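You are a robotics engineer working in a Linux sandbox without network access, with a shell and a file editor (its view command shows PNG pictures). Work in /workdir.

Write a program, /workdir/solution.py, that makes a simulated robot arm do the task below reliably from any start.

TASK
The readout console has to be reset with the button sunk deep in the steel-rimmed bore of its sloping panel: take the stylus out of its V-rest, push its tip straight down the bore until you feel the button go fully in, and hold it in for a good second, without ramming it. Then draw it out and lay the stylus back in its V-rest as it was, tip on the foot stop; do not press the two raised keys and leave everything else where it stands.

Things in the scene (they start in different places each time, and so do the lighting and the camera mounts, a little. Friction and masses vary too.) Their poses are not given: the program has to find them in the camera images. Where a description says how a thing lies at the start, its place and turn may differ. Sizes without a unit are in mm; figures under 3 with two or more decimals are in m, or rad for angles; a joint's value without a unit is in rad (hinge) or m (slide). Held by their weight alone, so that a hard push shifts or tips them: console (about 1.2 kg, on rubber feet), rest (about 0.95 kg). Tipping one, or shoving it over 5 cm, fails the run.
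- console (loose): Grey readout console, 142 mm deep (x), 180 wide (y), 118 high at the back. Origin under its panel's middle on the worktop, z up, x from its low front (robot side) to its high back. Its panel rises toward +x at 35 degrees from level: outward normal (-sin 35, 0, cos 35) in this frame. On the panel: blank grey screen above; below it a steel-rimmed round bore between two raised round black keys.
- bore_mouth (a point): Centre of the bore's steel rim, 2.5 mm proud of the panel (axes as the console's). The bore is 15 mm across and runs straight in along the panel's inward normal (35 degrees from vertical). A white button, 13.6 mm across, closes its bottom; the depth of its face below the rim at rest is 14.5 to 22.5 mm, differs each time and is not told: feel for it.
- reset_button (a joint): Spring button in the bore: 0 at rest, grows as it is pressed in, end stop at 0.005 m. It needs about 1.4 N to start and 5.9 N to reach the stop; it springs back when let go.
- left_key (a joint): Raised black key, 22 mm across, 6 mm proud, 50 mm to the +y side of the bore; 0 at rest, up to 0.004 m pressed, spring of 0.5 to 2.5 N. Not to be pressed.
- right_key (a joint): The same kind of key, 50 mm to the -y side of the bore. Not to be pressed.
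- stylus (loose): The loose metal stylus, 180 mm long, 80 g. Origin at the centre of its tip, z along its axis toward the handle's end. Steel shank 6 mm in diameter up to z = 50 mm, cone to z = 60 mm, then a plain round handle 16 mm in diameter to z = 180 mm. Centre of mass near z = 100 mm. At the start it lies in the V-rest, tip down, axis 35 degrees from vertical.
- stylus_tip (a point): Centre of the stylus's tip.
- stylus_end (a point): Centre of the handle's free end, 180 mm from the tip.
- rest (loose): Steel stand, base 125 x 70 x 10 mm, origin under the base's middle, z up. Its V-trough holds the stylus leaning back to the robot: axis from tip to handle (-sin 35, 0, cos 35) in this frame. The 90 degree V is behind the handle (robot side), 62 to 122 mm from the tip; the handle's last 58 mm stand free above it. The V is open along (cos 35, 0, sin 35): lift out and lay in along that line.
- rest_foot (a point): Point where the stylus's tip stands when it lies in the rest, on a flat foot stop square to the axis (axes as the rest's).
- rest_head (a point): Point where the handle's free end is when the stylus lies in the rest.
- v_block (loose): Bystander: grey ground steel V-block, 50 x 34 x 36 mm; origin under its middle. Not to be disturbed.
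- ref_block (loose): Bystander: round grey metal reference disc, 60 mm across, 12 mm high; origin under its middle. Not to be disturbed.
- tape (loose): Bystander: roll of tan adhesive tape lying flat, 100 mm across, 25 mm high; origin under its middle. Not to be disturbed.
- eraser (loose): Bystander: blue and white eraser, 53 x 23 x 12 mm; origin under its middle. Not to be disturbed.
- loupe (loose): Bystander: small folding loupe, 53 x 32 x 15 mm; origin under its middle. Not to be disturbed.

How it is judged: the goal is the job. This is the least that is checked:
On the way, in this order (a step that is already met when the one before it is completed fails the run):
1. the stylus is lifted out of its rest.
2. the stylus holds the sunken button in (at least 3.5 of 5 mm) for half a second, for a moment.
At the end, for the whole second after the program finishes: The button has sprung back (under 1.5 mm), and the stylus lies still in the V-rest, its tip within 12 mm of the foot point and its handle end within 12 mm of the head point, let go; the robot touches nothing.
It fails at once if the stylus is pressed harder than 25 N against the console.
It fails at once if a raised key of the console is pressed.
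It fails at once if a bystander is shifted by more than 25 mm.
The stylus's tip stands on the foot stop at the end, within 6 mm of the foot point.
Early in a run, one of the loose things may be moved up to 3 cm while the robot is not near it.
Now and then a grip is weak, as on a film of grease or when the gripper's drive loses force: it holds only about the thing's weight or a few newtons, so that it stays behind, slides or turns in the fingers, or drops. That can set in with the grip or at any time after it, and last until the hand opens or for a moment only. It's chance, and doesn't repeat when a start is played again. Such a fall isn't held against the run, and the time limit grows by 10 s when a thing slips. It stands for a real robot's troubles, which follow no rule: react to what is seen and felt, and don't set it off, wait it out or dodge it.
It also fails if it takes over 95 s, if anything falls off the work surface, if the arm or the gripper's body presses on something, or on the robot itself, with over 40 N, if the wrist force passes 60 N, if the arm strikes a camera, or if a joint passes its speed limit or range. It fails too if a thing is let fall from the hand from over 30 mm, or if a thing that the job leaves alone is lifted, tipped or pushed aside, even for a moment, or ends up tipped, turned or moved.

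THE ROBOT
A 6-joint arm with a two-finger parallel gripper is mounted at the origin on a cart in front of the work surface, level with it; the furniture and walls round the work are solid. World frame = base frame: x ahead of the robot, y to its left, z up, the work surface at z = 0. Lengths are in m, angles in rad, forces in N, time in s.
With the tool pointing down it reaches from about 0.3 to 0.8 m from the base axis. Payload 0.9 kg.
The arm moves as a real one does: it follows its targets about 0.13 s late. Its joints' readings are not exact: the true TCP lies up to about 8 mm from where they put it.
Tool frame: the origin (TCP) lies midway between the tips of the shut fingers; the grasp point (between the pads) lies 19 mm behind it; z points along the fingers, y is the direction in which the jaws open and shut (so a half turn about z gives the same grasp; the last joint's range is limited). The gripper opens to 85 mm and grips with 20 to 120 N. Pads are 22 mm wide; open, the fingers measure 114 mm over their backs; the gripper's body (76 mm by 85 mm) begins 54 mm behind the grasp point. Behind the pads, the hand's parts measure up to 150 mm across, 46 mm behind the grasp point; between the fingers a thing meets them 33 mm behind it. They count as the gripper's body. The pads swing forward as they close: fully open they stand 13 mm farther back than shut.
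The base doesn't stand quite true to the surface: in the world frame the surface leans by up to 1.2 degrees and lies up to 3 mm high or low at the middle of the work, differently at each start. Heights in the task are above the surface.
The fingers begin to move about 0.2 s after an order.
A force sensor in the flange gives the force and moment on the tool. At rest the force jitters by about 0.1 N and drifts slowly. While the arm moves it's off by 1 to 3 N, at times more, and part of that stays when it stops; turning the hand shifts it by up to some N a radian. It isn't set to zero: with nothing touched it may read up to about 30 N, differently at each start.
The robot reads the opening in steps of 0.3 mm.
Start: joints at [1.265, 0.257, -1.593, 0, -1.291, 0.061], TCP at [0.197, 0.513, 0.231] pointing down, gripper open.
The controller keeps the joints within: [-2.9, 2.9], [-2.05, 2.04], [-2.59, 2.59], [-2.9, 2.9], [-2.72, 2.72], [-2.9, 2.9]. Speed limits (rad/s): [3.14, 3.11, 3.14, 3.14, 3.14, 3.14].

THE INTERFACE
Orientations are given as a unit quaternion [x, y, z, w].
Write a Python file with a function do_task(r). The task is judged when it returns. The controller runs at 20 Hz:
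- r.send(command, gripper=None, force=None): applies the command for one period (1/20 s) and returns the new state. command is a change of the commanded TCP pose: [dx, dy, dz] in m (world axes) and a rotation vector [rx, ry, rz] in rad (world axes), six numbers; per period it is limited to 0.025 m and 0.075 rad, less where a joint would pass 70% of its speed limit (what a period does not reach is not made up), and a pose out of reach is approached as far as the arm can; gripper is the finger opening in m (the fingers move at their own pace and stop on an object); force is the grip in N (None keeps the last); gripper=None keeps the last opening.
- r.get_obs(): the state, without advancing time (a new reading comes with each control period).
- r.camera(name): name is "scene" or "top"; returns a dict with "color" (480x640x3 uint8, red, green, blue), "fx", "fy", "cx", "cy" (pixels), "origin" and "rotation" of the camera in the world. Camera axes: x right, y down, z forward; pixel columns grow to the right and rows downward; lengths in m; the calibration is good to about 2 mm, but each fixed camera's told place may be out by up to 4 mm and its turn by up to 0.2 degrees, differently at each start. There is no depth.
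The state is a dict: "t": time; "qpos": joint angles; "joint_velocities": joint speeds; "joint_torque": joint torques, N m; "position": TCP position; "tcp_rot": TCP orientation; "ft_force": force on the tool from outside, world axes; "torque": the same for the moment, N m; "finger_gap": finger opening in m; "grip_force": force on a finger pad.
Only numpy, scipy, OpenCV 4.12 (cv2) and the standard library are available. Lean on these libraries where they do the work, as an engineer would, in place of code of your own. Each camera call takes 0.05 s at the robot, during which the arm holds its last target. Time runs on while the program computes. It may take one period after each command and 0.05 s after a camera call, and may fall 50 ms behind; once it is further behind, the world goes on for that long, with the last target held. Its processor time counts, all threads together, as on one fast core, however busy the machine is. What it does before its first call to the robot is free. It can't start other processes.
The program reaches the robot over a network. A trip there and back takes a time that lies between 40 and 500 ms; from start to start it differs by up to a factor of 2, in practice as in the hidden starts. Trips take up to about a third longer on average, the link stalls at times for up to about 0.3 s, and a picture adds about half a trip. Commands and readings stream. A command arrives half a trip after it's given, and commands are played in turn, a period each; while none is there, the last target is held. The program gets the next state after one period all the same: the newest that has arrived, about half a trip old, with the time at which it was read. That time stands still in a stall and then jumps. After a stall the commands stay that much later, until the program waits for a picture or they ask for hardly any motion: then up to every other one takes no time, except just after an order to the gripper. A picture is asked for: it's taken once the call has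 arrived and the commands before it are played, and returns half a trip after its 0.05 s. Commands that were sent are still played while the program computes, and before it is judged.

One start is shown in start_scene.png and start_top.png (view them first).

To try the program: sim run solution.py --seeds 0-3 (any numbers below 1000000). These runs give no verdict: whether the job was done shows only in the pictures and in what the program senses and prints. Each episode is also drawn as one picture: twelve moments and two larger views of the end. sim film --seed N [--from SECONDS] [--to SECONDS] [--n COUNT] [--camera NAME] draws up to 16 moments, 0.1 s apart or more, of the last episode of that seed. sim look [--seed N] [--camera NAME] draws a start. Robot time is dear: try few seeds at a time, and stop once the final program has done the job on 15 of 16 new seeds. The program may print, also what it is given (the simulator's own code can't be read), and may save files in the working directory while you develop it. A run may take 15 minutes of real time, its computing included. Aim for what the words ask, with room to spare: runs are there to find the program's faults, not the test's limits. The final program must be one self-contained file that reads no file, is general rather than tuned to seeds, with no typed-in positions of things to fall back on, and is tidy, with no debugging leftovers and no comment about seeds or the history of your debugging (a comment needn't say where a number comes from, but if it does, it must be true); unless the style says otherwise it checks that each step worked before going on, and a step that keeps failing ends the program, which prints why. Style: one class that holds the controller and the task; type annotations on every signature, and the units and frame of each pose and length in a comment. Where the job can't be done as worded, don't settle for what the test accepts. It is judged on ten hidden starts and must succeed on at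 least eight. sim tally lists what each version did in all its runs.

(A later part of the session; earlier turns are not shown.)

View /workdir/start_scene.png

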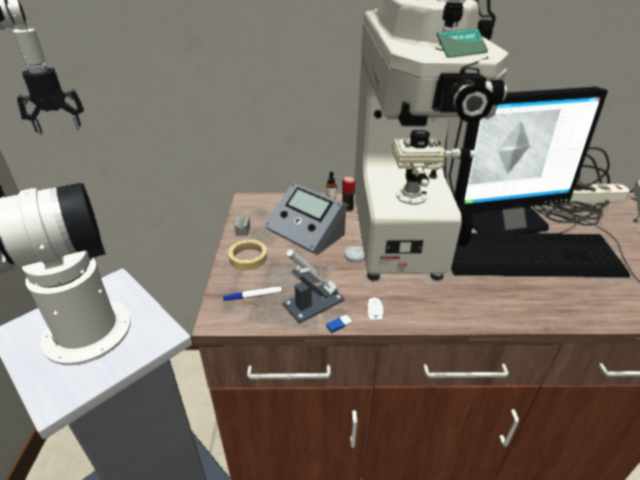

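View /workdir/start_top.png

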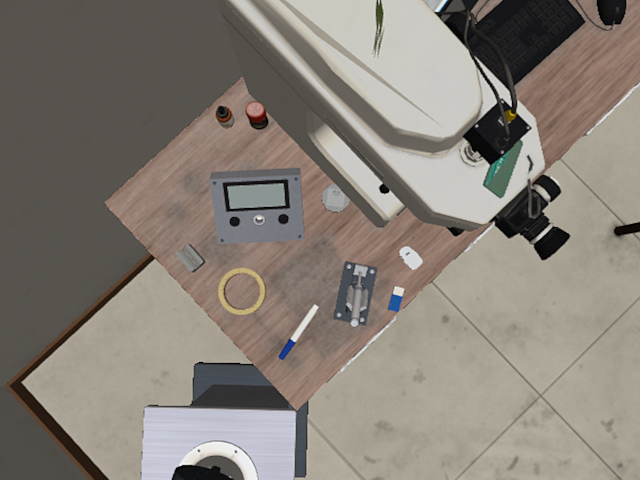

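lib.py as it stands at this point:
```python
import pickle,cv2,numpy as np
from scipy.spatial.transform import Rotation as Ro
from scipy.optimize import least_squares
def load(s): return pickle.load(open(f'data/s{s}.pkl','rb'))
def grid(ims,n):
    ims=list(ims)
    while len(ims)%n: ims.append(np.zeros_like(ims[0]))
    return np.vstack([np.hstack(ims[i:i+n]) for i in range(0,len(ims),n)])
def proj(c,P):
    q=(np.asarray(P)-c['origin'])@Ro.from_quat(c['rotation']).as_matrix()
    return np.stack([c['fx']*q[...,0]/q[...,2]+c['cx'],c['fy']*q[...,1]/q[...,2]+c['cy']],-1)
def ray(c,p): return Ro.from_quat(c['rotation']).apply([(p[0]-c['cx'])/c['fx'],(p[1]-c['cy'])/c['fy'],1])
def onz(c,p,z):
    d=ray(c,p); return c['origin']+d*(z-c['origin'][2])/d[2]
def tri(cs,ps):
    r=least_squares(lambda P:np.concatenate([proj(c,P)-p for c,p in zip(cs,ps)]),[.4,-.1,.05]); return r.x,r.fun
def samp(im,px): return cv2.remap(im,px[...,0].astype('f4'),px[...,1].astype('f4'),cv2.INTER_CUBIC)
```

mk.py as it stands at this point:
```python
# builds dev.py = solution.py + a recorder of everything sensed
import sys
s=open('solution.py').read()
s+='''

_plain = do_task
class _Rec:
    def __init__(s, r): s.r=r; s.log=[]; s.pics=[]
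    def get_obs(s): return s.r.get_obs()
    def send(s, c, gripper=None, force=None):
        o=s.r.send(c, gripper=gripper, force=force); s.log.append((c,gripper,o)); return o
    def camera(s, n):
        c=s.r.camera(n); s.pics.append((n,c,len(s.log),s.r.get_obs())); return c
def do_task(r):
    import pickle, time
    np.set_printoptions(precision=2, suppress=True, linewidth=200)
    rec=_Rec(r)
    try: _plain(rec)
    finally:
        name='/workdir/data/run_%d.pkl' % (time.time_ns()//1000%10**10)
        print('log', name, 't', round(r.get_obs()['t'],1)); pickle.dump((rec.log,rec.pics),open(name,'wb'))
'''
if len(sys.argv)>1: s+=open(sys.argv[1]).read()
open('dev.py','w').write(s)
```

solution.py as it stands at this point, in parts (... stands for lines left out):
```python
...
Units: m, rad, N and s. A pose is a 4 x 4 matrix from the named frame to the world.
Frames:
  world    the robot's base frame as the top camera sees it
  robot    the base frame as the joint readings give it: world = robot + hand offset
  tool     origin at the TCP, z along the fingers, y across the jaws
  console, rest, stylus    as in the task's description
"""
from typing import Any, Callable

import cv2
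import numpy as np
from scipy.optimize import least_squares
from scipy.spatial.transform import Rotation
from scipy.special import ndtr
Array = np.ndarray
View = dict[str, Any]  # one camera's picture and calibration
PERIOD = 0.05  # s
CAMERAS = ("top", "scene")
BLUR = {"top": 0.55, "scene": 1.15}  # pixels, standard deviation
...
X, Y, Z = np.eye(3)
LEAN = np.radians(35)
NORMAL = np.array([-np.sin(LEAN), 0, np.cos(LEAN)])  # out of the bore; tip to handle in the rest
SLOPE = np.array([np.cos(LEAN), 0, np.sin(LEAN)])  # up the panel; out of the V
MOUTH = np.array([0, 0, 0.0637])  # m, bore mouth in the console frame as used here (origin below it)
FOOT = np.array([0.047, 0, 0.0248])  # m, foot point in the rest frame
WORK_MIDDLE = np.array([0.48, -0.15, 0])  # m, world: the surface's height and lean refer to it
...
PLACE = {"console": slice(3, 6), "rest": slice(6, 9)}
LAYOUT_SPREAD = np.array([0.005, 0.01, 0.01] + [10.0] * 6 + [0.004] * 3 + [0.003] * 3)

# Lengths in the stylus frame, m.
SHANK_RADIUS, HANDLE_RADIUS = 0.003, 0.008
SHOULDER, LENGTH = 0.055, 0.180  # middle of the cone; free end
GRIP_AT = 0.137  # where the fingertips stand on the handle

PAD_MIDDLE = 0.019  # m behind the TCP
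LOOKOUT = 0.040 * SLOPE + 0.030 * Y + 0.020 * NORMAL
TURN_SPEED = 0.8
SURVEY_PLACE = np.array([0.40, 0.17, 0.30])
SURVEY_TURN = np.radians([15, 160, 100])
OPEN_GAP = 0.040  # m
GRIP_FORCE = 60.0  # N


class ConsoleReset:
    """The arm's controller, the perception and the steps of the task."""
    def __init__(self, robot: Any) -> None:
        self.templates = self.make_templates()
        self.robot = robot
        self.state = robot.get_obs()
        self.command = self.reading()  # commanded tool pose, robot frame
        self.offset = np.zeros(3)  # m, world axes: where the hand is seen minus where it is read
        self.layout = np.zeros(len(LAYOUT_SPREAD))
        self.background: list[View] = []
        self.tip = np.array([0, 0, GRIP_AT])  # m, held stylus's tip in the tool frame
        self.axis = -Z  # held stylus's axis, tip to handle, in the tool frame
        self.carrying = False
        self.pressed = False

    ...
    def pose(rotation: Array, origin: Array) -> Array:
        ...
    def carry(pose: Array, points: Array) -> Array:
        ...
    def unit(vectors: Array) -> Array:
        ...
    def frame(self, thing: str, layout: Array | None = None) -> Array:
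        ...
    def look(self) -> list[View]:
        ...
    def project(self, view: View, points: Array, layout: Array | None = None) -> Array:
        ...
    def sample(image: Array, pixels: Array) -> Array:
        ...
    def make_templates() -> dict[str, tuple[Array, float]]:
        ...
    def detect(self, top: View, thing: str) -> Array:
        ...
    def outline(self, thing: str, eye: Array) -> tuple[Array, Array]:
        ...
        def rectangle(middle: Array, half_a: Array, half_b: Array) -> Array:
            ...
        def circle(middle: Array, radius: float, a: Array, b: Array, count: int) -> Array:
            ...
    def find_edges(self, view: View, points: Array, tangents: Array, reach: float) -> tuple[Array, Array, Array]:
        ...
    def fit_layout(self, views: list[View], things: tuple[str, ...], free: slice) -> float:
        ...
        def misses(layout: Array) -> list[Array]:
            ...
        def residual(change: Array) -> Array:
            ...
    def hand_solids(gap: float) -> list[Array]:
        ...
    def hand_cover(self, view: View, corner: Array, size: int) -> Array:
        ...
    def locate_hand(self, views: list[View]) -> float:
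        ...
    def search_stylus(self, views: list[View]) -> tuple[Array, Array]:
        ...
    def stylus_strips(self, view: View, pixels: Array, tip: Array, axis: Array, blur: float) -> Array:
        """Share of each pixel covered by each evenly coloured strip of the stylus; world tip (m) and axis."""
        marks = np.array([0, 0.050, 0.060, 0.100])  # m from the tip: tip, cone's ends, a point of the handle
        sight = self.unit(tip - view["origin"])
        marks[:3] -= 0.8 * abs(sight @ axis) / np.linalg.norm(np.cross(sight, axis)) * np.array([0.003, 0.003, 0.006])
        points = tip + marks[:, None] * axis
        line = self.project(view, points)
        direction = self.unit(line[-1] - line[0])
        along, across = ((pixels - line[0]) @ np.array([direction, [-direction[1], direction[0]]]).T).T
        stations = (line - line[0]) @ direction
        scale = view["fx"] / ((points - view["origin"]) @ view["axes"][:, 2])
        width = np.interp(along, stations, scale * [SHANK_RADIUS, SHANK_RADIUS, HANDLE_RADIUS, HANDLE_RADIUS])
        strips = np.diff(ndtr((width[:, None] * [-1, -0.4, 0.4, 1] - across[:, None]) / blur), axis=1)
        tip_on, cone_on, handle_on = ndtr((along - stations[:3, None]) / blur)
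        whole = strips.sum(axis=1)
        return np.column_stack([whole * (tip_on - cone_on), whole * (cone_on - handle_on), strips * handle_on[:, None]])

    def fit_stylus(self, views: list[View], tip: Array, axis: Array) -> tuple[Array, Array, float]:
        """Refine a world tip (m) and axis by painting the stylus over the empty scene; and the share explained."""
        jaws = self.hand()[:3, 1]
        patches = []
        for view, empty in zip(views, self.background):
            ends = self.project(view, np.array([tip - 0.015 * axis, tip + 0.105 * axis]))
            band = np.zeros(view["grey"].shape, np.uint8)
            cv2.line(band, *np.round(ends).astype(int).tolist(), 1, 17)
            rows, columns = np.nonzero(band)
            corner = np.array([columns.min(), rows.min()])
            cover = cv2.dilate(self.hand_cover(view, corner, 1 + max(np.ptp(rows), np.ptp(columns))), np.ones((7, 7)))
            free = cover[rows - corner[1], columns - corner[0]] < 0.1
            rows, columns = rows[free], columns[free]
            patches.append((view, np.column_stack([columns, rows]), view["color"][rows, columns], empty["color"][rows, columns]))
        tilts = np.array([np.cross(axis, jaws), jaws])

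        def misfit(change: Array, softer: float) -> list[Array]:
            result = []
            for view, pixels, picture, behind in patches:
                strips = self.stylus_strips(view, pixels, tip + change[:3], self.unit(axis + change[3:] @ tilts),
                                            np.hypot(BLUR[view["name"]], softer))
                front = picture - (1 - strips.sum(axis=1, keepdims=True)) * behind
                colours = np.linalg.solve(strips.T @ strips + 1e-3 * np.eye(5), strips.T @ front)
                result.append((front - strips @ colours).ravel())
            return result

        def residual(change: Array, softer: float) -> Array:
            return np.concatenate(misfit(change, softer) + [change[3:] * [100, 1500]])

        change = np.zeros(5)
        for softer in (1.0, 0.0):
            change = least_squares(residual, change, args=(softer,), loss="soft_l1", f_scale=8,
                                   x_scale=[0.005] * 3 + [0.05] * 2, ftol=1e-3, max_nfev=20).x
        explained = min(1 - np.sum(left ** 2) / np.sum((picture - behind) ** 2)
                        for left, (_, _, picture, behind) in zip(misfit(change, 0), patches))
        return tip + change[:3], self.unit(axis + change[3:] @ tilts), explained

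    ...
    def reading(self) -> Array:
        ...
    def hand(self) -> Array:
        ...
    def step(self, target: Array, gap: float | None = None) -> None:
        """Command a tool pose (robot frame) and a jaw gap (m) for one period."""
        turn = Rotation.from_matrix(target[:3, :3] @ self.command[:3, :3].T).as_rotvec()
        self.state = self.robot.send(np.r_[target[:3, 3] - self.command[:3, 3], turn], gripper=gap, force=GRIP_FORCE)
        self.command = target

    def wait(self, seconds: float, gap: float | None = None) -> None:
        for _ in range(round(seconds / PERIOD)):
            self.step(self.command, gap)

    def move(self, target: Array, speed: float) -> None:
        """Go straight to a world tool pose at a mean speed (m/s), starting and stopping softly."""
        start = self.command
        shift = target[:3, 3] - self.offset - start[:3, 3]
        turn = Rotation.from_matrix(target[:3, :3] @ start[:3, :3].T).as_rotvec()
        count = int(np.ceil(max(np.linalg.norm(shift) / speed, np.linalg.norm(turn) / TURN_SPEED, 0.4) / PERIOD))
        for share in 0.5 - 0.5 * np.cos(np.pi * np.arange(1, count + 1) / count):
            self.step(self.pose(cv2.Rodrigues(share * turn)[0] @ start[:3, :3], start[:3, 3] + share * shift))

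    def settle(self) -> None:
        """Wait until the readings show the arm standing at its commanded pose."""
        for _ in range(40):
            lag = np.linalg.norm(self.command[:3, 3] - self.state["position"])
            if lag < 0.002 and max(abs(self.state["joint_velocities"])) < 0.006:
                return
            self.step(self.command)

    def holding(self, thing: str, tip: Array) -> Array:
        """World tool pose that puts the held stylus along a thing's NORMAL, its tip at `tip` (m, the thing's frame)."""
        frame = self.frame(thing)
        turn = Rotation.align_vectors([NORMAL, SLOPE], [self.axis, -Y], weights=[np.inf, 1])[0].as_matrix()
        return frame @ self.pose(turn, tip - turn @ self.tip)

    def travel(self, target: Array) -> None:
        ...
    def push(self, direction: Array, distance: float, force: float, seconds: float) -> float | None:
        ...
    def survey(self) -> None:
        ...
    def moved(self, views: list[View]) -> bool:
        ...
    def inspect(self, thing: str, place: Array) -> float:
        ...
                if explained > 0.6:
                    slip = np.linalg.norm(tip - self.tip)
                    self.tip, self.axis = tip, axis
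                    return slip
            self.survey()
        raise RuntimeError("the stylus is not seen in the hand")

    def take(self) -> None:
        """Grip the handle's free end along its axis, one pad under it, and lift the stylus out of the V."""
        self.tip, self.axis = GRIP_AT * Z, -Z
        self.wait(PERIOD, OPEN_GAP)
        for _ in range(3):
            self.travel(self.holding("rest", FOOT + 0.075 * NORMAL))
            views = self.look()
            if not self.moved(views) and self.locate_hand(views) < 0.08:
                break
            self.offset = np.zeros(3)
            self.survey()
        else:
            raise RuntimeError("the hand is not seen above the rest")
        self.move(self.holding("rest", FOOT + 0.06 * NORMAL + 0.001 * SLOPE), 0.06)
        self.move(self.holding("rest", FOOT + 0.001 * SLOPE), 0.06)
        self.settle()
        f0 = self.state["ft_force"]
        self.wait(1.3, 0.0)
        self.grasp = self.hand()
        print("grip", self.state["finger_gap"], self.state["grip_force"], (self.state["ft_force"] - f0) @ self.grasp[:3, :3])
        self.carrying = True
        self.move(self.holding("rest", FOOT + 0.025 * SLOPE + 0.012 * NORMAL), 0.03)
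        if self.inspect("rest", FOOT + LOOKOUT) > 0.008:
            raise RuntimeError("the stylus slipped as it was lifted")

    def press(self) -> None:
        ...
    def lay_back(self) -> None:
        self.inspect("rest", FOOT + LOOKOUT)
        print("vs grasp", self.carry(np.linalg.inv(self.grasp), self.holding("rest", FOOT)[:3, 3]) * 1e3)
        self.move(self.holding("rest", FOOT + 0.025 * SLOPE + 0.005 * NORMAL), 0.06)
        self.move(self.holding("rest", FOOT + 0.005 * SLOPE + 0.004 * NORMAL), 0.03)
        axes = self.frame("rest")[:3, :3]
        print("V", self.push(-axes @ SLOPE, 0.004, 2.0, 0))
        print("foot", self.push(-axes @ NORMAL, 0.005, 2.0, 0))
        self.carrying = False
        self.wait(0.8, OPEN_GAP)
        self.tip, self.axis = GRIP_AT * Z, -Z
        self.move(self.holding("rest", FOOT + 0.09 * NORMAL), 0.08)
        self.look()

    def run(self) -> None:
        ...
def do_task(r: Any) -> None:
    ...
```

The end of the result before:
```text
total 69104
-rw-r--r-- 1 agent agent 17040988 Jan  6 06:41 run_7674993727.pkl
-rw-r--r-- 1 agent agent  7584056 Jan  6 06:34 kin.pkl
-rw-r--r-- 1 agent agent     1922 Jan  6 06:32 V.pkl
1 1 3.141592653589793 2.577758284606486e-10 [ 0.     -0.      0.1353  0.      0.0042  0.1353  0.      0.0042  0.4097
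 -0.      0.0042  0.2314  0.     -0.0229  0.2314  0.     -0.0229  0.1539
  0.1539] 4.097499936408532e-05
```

```bash
cd /workdir; python3 - <<'E'
s=open('solution.py').read()
s=s.replace("np.radians([15, 160, 100])","np.radians([15, 160, 230])")
s=s.replace('''        self.command = target

''','''        self.command = target
        self.trail.append(target[:3, 3])
        if np.linalg.norm(np.array(self.trail) - self.state["position"], axis=1).min() > 0.02:
            self.stop("the arm has left its commanded path")

    def stop(self, why: str) -> NoReturn:
        """Let the arm come to rest, take up its pose as the commanded one and report the setback."""
        for _ in range(24):
            self.state = self.robot.send(np.zeros(6))
        self.command = self.reading()
        self.trail.append(self.command[:3, 3])
        raise RuntimeError(why)

''')
s=s.replace('''            self.step(self.command)

    def holding''','''            self.step(self.command)
        self.stop("the arm has not reached its commanded pose")

    def holding''')
s=s.replace("from typing import Any, Callable","from collections import deque\nfrom typing import Any, NoReturn")
s=s.replace('''        self.offset = np.zeros(3)  # m, world''','''        self.trail = deque([self.command[:3, 3]], maxlen=40)  # m, robot frame: the last commanded positions
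        self.offset = np.zeros(3)  # m, world''')
open('solution.py','w').write(s)
E
cat > ik.py <<'E'
from lib import *
import solution as S
OFF=np.array([[0,0,.1353],[0,.0042,.1353],[0,.0042,.4097],[0,.0042,.2314],[0,-.0229,.2314],[0,-.0229,.1539]])
AX=np.array([[0,0,1],[0,1,0],[0,-1,0],[0,0,1],[0,-1,0],[0,0,1.]])
def fk(q):
    R=np.eye(3);P=np.zeros(3)
    for o,a,x in zip(OFF,AX,q): P=P+R@o;R=R@cv2.Rodrigues(a*x)[0]
    return P+R@[0,0,.1539],R@np.diag([-1,-1,1.])
def ik(p,R,q):
    def f(q):
        P,Q=fk(q);return np.r_[P-p,.3*cv2.Rodrigues(Q@R.T)[0].ravel()]
    return least_squares(f,q,method='lm').x
class Kin:
    def __init__(s): s.q=np.array([1.265,.257,-1.593,0,-1.291,.061]);s.p,s.R=fk(s.q);s.Q=[s.q];s.t=0
    def get_obs(s): return dict(t=s.t,position=s.p,tcp_rot=Ro.from_matrix(s.R).as_quat(),joint_velocities=np.zeros(6),qpos=s.q,finger_gap=.0152,grip_force=27,ft_force=np.zeros(3))
    def send(s,c,gripper=None,force=None):
        s.p=s.p+c[:3];s.R=cv2.Rodrigues(np.array(c[3:]))[0]@s.R;s.q=ik(s.p,s.R,s.q);s.Q.append(s.q);s.t+=.05;return s.get_obs()
if __name__=='__main__':
  np.set_printoptions(precision=2,suppress=True,linewidth=200)
  for con,res in [((.51,.04,.33),(.39,-.31,-.68)),((.51,-.09,.33),(.39,-.30,0)),((.6,.04,-.35),(.47,-.17,-.68)),((.5,-.08,-.35),(.40,-.22,0)),((.5,0,0),(.37,-.25,-.4))]:
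    k=Kin();c=S.ConsoleReset(k);c.layout[3:9]=con+res
    sv=c.pose(Ro.from_euler("ZYZ",S.SURVEY_TURN).as_matrix(),S.SURVEY_PLACE)
    c.travel(sv);c.travel(c.holding('rest',S.FOOT+.09*S.NORMAL));c.travel(c.holding('rest',S.FOOT));c.carrying=True
    for t in (c.holding('rest',S.FOOT+S.LOOKOUT),c.holding('console',S.MOUTH+.025*S.NORMAL),sv,c.holding('rest',S.FOOT+S.LOOKOUT)): c.travel(t)
    Q=np.array(k.Q);print(Q.min(0),Q.max(0),abs(np.diff(Q,axis=0)).max(0)*20,round(k.t,1))
E
python3 ik.py
```

```text
[-0.56 -0.66 -2.46 -0.31 -1.29  0.06] [ 1.26  0.26 -1.59  0.39 -0.29  2.03] [1.09 0.66 0.48 0.85 0.59 0.99] 14.2
[-1.09 -0.6  -2.32 -0.11 -1.29  0.06] [ 1.26  0.26 -1.59  0.77 -0.74  1.19] [1.37 0.48 0.42 0.84 0.37 1.03] 14.3
[-0.07 -0.5  -2.45 -0.86 -1.29  0.06] [ 1.26  0.26 -1.59  0.   -0.45  2.89] [0.64 0.5  0.42 0.56 0.43 1.54] 14.1
[-0.91 -0.63 -2.49 -0.51 -1.29  0.06] [ 1.26  0.26 -1.59  0.73 -0.61  2.43] [1.79 0.5  0.45 2.26 0.54 3.81] 13.6
[-0.69 -0.76 -2.49 -0.16 -1.29  0.06] [ 1.26  0.26 -1.59  0.34 -0.41  1.82] [1.18 0.68 0.46 0.65 0.53 0.95] 13.7
```

```bash
cd /workdir; python3 - <<'E'
s=open('solution.py').read()
s=s.replace("np.radians([15, 160, 230])","np.radians([15, 160, 180])")
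s=s.replace('''PAD_MIDDLE =''','''# The arm: each joint's place (m) in the link before it, its axis and its range (rad), and the TCP's place (m).
JOINT_PLACES = np.array([[0, 0, 0], [0, 0.0084, 0.2706], [0, 0, 0.4097], [0, 0.0042, 0], [0, -0.0229, 0.4628], [0, -0.0229, 0]])
JOINT_AXES = np.array([Z, Y, -Y, Z, -Y, Z])
JOINT_RANGE = np.array([2.9, 2.04, 2.59, 2.9, 2.72, 2.9])
TCP_PLACE = 0.3078 * Z
JOINT_SPEED = 1.1  # rad/s, mean over a move

PAD_MIDDLE =''')
a=s.index('    def move(self');b=s.index('    def settle')
s=s[:a]+'''    def solve_joints(self, target: Array, joints: Array) -> Array:
        """Joint angles (rad) for a tool pose (robot frame), by Newton steps from nearby ones."""
        for _ in range(3):
            rotation, point, pivots, axes = np.eye(3), np.zeros(3), [], []
            for place, axis, angle in zip(JOINT_PLACES, JOINT_AXES, joints):
                point = point + rotation @ place
                pivots.append(point)
                axes.append(rotation @ axis)
                rotation = rotation @ cv2.Rodrigues(angle * axis)[0]
            point = point + rotation @ TCP_PLACE
            turn = cv2.Rodrigues(target[:3, :3] @ (rotation * [-1, -1, 1]).T)[0].ravel()
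            jacobian = np.hstack([np.cross(axes, point - np.array(pivots)), axes]).T
            joints = joints + np.linalg.lstsq(jacobian, np.r_[target[:3, 3] - point, turn], rcond=1e-3)[0]
        return joints

    def between(self, start: Array, end: Array, shares: Array) -> list[Array]:
        """Poses at the given shares of the straight way between two poses of one frame."""
        turn = Rotation.from_matrix(end[:3, :3] @ start[:3, :3].T).as_rotvec()
        return [self.pose(cv2.Rodrigues(share * turn)[0] @ start[:3, :3], start[:3, 3] + share * (end - start)[:3, 3])
                for share in shares]

    def joint_path(self, start: Array, end: Array, joints: Array) -> Array:
        """Joint angles (rad) at even steps of the straight way between two tool poses (robot frame)."""
        path = []
        for pose in self.between(start, end, np.linspace(0, 1, 9)):
            joints = self.solve_joints(pose, joints)
            path.append(joints)
        return np.array(path)

    def move(self, target: Array, speed: float) -> None:
        """Go straight to a world tool pose at a mean speed (m/s) or less, starting and stopping softly."""
        start, end = self.command, self.pose(np.eye(3), -self.offset) @ target
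        path = self.joint_path(start, end, self.joints)
        if np.any(abs(path) > JOINT_RANGE - 0.02):
            raise RuntimeError("the way is out of the arm's range")
        seconds = max(0.4, np.linalg.norm((end - start)[:3, 3]) / speed,
                      Rotation.from_matrix(end[:3, :3] @ start[:3, :3].T).magnitude() / TURN_SPEED,
                      abs(np.diff(path, axis=0)).max() * (len(path) - 1) / JOINT_SPEED)
        self.joints = path[-1]
        for pose in self.between(start, end, 0.5 - 0.5 * np.cos(np.linspace(0, np.pi, int(seconds / PERIOD) + 2)[1:])):
            self.step(pose)

'''+s[b:]
s=s.replace('''        self.trail = deque(''','''        self.joints = self.state["qpos"]  # rad, at the end of the last move
        self.trail = deque(''')
s=s.replace('''        self.command = self.reading()
        self.trail.append''','''        self.command, self.joints = self.reading(), self.state["qpos"]
        self.trail.append''')
s=s.replace("[self.axis, -Y]","[self.axis, self.upper]")
s=s.replace('''        self.carrying = False
        self.pressed''','''        self.upper = Y  # tool direction that is kept along SLOPE
        self.carrying = False
        self.pressed''')
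s=s.replace('''        self.wait(PERIOD, OPEN_GAP)
        for _ in range(3):''','''        self.upper = min((Y, -Y), key=self.wrist_turn)
        self.wait(PERIOD, OPEN_GAP)
        for _ in range(3):''')
s=s.replace('''    def take(self)''','''    def wrist_turn(self, upper: Array) -> float:
        """The last joint's largest angle (rad) during the job, with this tool direction kept along SLOPE."""
        self.upper = upper
        rest, console = self.holding("rest", FOOT), self.holding("console", MOUTH)
        there = self.joint_path(self.command, rest, self.joints)
        return abs(np.r_[there, self.joint_path(rest, console, there[-1])][:, 5]).max()

    def take(self)''')
open('solution.py','w').write(s)
E
sed -i "s/c.travel(sv);c.travel/c.travel(sv);c.upper=min((S.Y,-S.Y),key=c.wrist_turn);c.travel/; s/round(k.t,1))/round(k.t,1),abs(c.joints-k.q).max().round(4))/" ik.py; python3 ik.py;python3 mk.py; sim run dev.py --seeds 0-1
```

```text
[-0.56 -0.72 -2.49 -0.31 -1.29  0.06] [ 1.26  0.26 -1.59  0.39 -0.29  2.03] [0.64 0.59 0.45 0.6  0.52 0.99] 16.8 0.0
[-1.09 -0.59 -2.31 -0.12 -1.29  0.06] [ 1.26  0.26 -1.59  0.77 -0.74  0.44] [1.37 0.52 0.45 0.7  0.37 0.59] 14.7 0.0
[-0.07 -0.41 -2.45 -0.86 -1.29 -0.55] [ 1.26  0.26 -1.59  0.   -0.45  0.32] [0.64 0.52 0.45 0.58 0.49 0.86] 12.8 0.0
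[-0.91 -0.63 -2.49 -0.51 -1.29  0.06] [ 1.26  0.26 -1.59  0.73 -0.61  2.43] [1.22 0.52 0.45 1.01 0.48 1.69] 16.2 0.0
[-0.69 -0.78 -2.49 -0.16 -1.29  0.06] [ 1.26  0.26 -1.59  0.34 -0.41  1.82] [0.91 0.61 0.45 0.65 0.53 1.  ] 16.1 0.0
seed 0: stopped at 22.53 s: the program stopped with an error, or used up its computing time (22.53 s, 0.16 s of it while the program computed)
  peaks (forces smoothed over 0.04 s; joint_speed as a share of its limit): {'wrist_N': 4.57, 'joint_speed': 0.27}
  printed:
    Traceback (most recent call last):
      File "/workdir/dev.py", line 627, in do_task
        try: _plain(rec)
             ~~~~~~^^^^^
      File "/workdir/dev.py", line 612, in do_task
        ConsoleReset(r).run()
        ~~~~~~~~~~~~~~~~~~~^^
      File "/workdir/dev.py", line 606, in run
        self.take()
        ~~~~~~~~~^^
      File "/workdir/dev.py", line 578, in take
        raise RuntimeError("the stylus slipped as it was lifted")
    RuntimeError: the stylus slipped as it was lifted
    survey 3.3 0.78 [   4.3   12.8   -5.8  553.8  -35.  -231.1  479.9 -237.2 -155.     2.     1.8   -0.    -1.8   -0.7   -0.3]
       same console 0.02survey 12.0 0.79 [   4.4   13.8   -4.4  556.4  -51.9 -231.9  479.9 -237.2 -154.8    2.5    1.8   -0.6   -1.2   -0.5   -0.3]
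       same console 1.0   same rest 0.89hand [0.024351749569177628, 0.023955343291163445] [ 0.61 -0.75 -1.1   0.1 ] [ 1.28 -4.72  5.76]
    grip 0.014601999999999999 58.19721758365631 [-0.88  0.29 -4.43]
       same console 1.0   same rest 0.56 inspect rest 22.1 tip [ -1.3  -3.  126.4] axis [1.6 0.4] 0.89 gap 0.014601999999999999 58.2
    log /workdir/data/run_8144163673.pkl t 22.3
seed 1: stopped at 24.22 s: the program stopped with an error, or used up its computing time (24.22 s, 0.26 s of it while the program computed)
  peaks (forces smoothed over 0.04 s; joint_speed as a share of its limit): {'wrist_N': 4.16, 'joint_speed': 0.26}
  printed:
    Traceback (most recent call last):
      File "/workdir/dev.py", line 627, in do_task
        try: _plain(rec)
             ~~~~~~^^^^^
      File "/workdir/dev.py", line 612, in do_task
        ConsoleReset(r).run()
        ~~~~~~~~~~~~~~~~~~~^^
      File "/workdir/dev.py", line 606, in run
        self.take()
        ~~~~~~~~~^^
      File "/workdir/dev.py", line 578, in take
        raise RuntimeError("the stylus slipped as it was lifted")
    RuntimeError: the stylus slipped as it was lifted
    survey 3.3 0.78 [   0.     1.2   10.7  531.1   -7.4  252.   417.4 -297.4 -423.2   -4.4    5.6   -0.5    0.1    0.4   -1.2]
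       same console 0.03survey 13.0 0.77 [  -0.1    1.9   11.4  554.1  -17.4  251.6  417.4 -297.5 -423.1   -4.4    5.2   -0.3    0.4    0.6   -1.2]
       same console 1.0   same rest 0.95hand [0.026808878406882286, 0.028080636635422707] [ 0.6  -0.78 -1.03  0.05] [-3.59  0.18  3.68]
    grip 0.015198 27.766709178686142 [0.07 0.36 0.25]
       same console 1.0   same rest 0.67 inspect rest 24.0 tip [  0.3  -1.5 124.4] axis [-1.5 -0. ] 0.87 gap 0.015198 27.8
    log /workdir/data/run_8145654958.pkl t 24.1
seed 0 drawn, picture: /workdir/pics/film_18_0.png
seed 1 drawn, picture: /workdir/pics/film_18_1.png
2 run
```

```bash
cd /workdir; cat > rp.py <<'E'
from lib import *
import solution as S,sys
np.set_printoptions(precision=2,suppress=True,linewidth=200)
class Fake:
    def __init__(s,f): s.log,s.pics=pickle.load(open(f,'rb'));s.k=0
    def get_obs(s):
        n=s.pics[2*s.k+1][2];return s.pics[2*s.k+1][3]
    def camera(s,n): return s.pics[2*s.k+(n=='scene')][1]
def mk(f,b):
    r=Fake(f);c=S.ConsoleReset(r);c.wait=lambda *a:None;c.settle=lambda:None;r.k=b
    v=c.background=c.look()
    for th in S.PLACE: c.layout[S.PLACE[th]]=c.detect(v[0],th)
    c.fit_layout(v,tuple(S.PLACE),slice(None));return r,c
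def show(c,w,mid,lines=(),n=90,k=5,hand=True):
    co=np.round(c.project(w,mid)).astype(int)-n//2
    im=cv2.resize(w['color'][co[1]:co[1]+n,co[0]:co[0]+n],None,fx=k,fy=k,interpolation=cv2.INTER_CUBIC)*1.4
    if hand:
        m=(cv2.resize(c.hand_cover(w,co,n),None,fx=k,fy=k,interpolation=cv2.INTER_CUBIC)>.5).astype('u1')
        cv2.drawContours(im,cv2.findContours(m,cv2.RETR_LIST,1)[0],-1,(255,0,0))
    for tip,ax in lines:
        sd=c.unit(np.cross(ax,tip-w['origin']))
        pr=[(0,3),(50,3),(60,8),(180,8)];pr+=[(a,-b) for a,b in pr[::-1]]
        P=(c.project(w,np.array([tip+a*1e-3*ax+b*1e-3*sd for a,b in pr]))-co+.5)*k-.5
        cv2.polylines(im,[np.round(P).astype('i4')],True,(0,255,0))
    return im.clip(0,255).astype('u1')
if __name__=='__main__':
    ims=[]
    for f in ('data/run_8144163673.pkl','data/run_8145654958.pkl'):
        r,c=mk(f,2);r.k=3;v=c.look();c.locate_hand(v);F=c.frame('rest')
        ims+=[show(c,w,c.hand()[:3,3],[(c.carry(F,S.FOOT),F[:3,:3]@S.NORMAL)]) for w in v]
        r.k=4;v=c.look();t,a,q=c.fit_stylus(v,*c.search_stylus(v))
        ims+=[show(c,w,c.hand()[:3,3]-.03*a,[(t,a)]) for w in v]
        print(c.carry(np.linalg.inv(c.hand()),t)*1e3);c.locate_hand(v);print(c.carry(np.linalg.inv(c.hand()),t)*1e3)
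    cv2.imwrite('pics/a.png',grid(ims,4)[...,::-1])
E
python3 rp.py
```

View /workdir/pics/a.png

```text
hand [0.024351749569177628, 0.0239793099462986] [ 0.58 -0.71 -1.03  0.09] [ 1.2  -4.66  5.79]
[ -1.28  -3.03 126.48]
hand [0.09565538167953491, 0.05429842695593834] [ 0.04 -0.05 -0.07  0.01] [ 4.63 -5.13  2.79]
[ -1.25  -1.92 122.04]
hand [0.026808878406882286, 0.028121503069996834] [ 0.6  -0.78 -1.03  0.05] [-3.59  0.18  3.68]
[  0.27  -1.47 124.47]
hand [0.0837932601571083, 0.08996876329183578] [-0.04  0.05  0.07 -0.  ] [-1.49 -1.01  3.48]
[  0.05   0.4  122.94]
```

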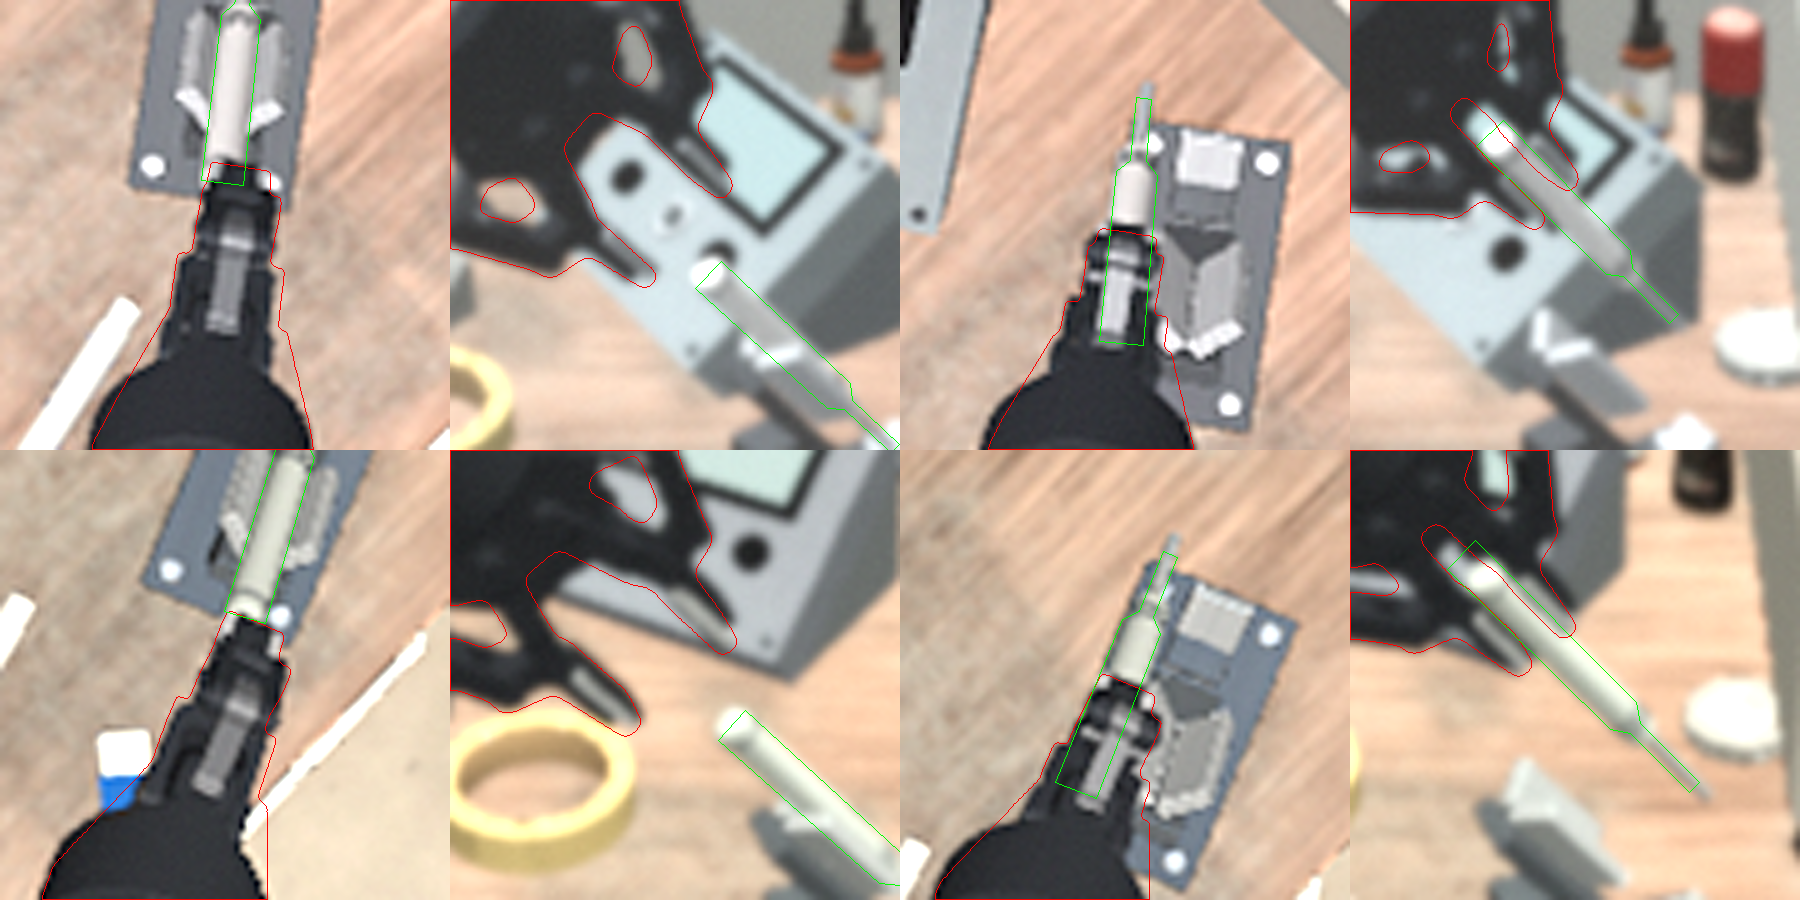

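```bash
cd /workdir; cat > d2.py <<'E'
from rp import *
ims=[]
for f in ('data/run_8144163673.pkl','data/run_8145654958.pkl'):
    r,c=mk(f,2);r.k=3;v=c.look();c.locate_hand(v);r.k=4;v=c.look();t0,a0=c.search_stylus(v);t,a,q=c.fit_stylus(v,t0,a0)
    print(c.carry(np.linalg.inv(c.hand()),np.array([t0,t]))*1e3,q)
    for w,e in zip(v,c.background):
        sd=c.unit(np.cross(a,t-w['origin']));A,B=np.meshgrid(np.arange(130,-25,-.2)/1e3,np.arange(-20,20,.2)/1e3,indexing='ij')
        px=c.project(w,t+A[...,None]*a+B[...,None]*sd)
        for im in (w['color']*1.3,128+2*(w['color']-e['color'])):
            im=samp(im,px).clip(0,255).astype('u1');im[[350,400,650],::4]=(255,0,0);im[::4,[60,85,115,140]]=(255,0,0);ims.append(im)
cv2.imwrite('pics/a.png',np.hstack(ims)[...,::-1])
E
python3 - <<'E'
s=open('solution.py').read()
a=s.index('        tip_on, cone_on');b=s.index('    def fit_stylus')
s=s[:a]+'''        bounds = np.interp([0, 0.044, 0.052, 0.060, 0.068, 0.076], marks, stations)  # the cone and a dark ring get bands
        past = ndtr((along[:, None] - bounds) / blur)
        return np.hstack([-np.diff(past, axis=1) * strips.sum(axis=1, keepdims=True), past[:, -1:] * strips])

'''+s[b:]
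s=s.replace("np.interp([0, 0.044,","np.interp([marks[0], 0.044,").replace("1e-3 * np.eye(5)","1e-3 * np.eye(strips.shape[1])")
open('solution.py','w').write(s)
E
python3 d2.py
```

View /workdir/pics/a.png

```text
hand [0.024351749569177628, 0.0239793099462986] [ 0.58 -0.71 -1.03  0.09] [ 1.2  -4.66  5.79]
[[  0.     0.   146.  ]
 [ -1.87  -2.93 141.93]] 0.8336107138799445
hand [0.026808878406882286, 0.028121503069996834] [ 0.6  -0.78 -1.03  0.05] [-3.59  0.18  3.68]
[[ -2.83   0.   142.98]
 [  0.09  -0.96 140.23]] 0.8461273754212015
```

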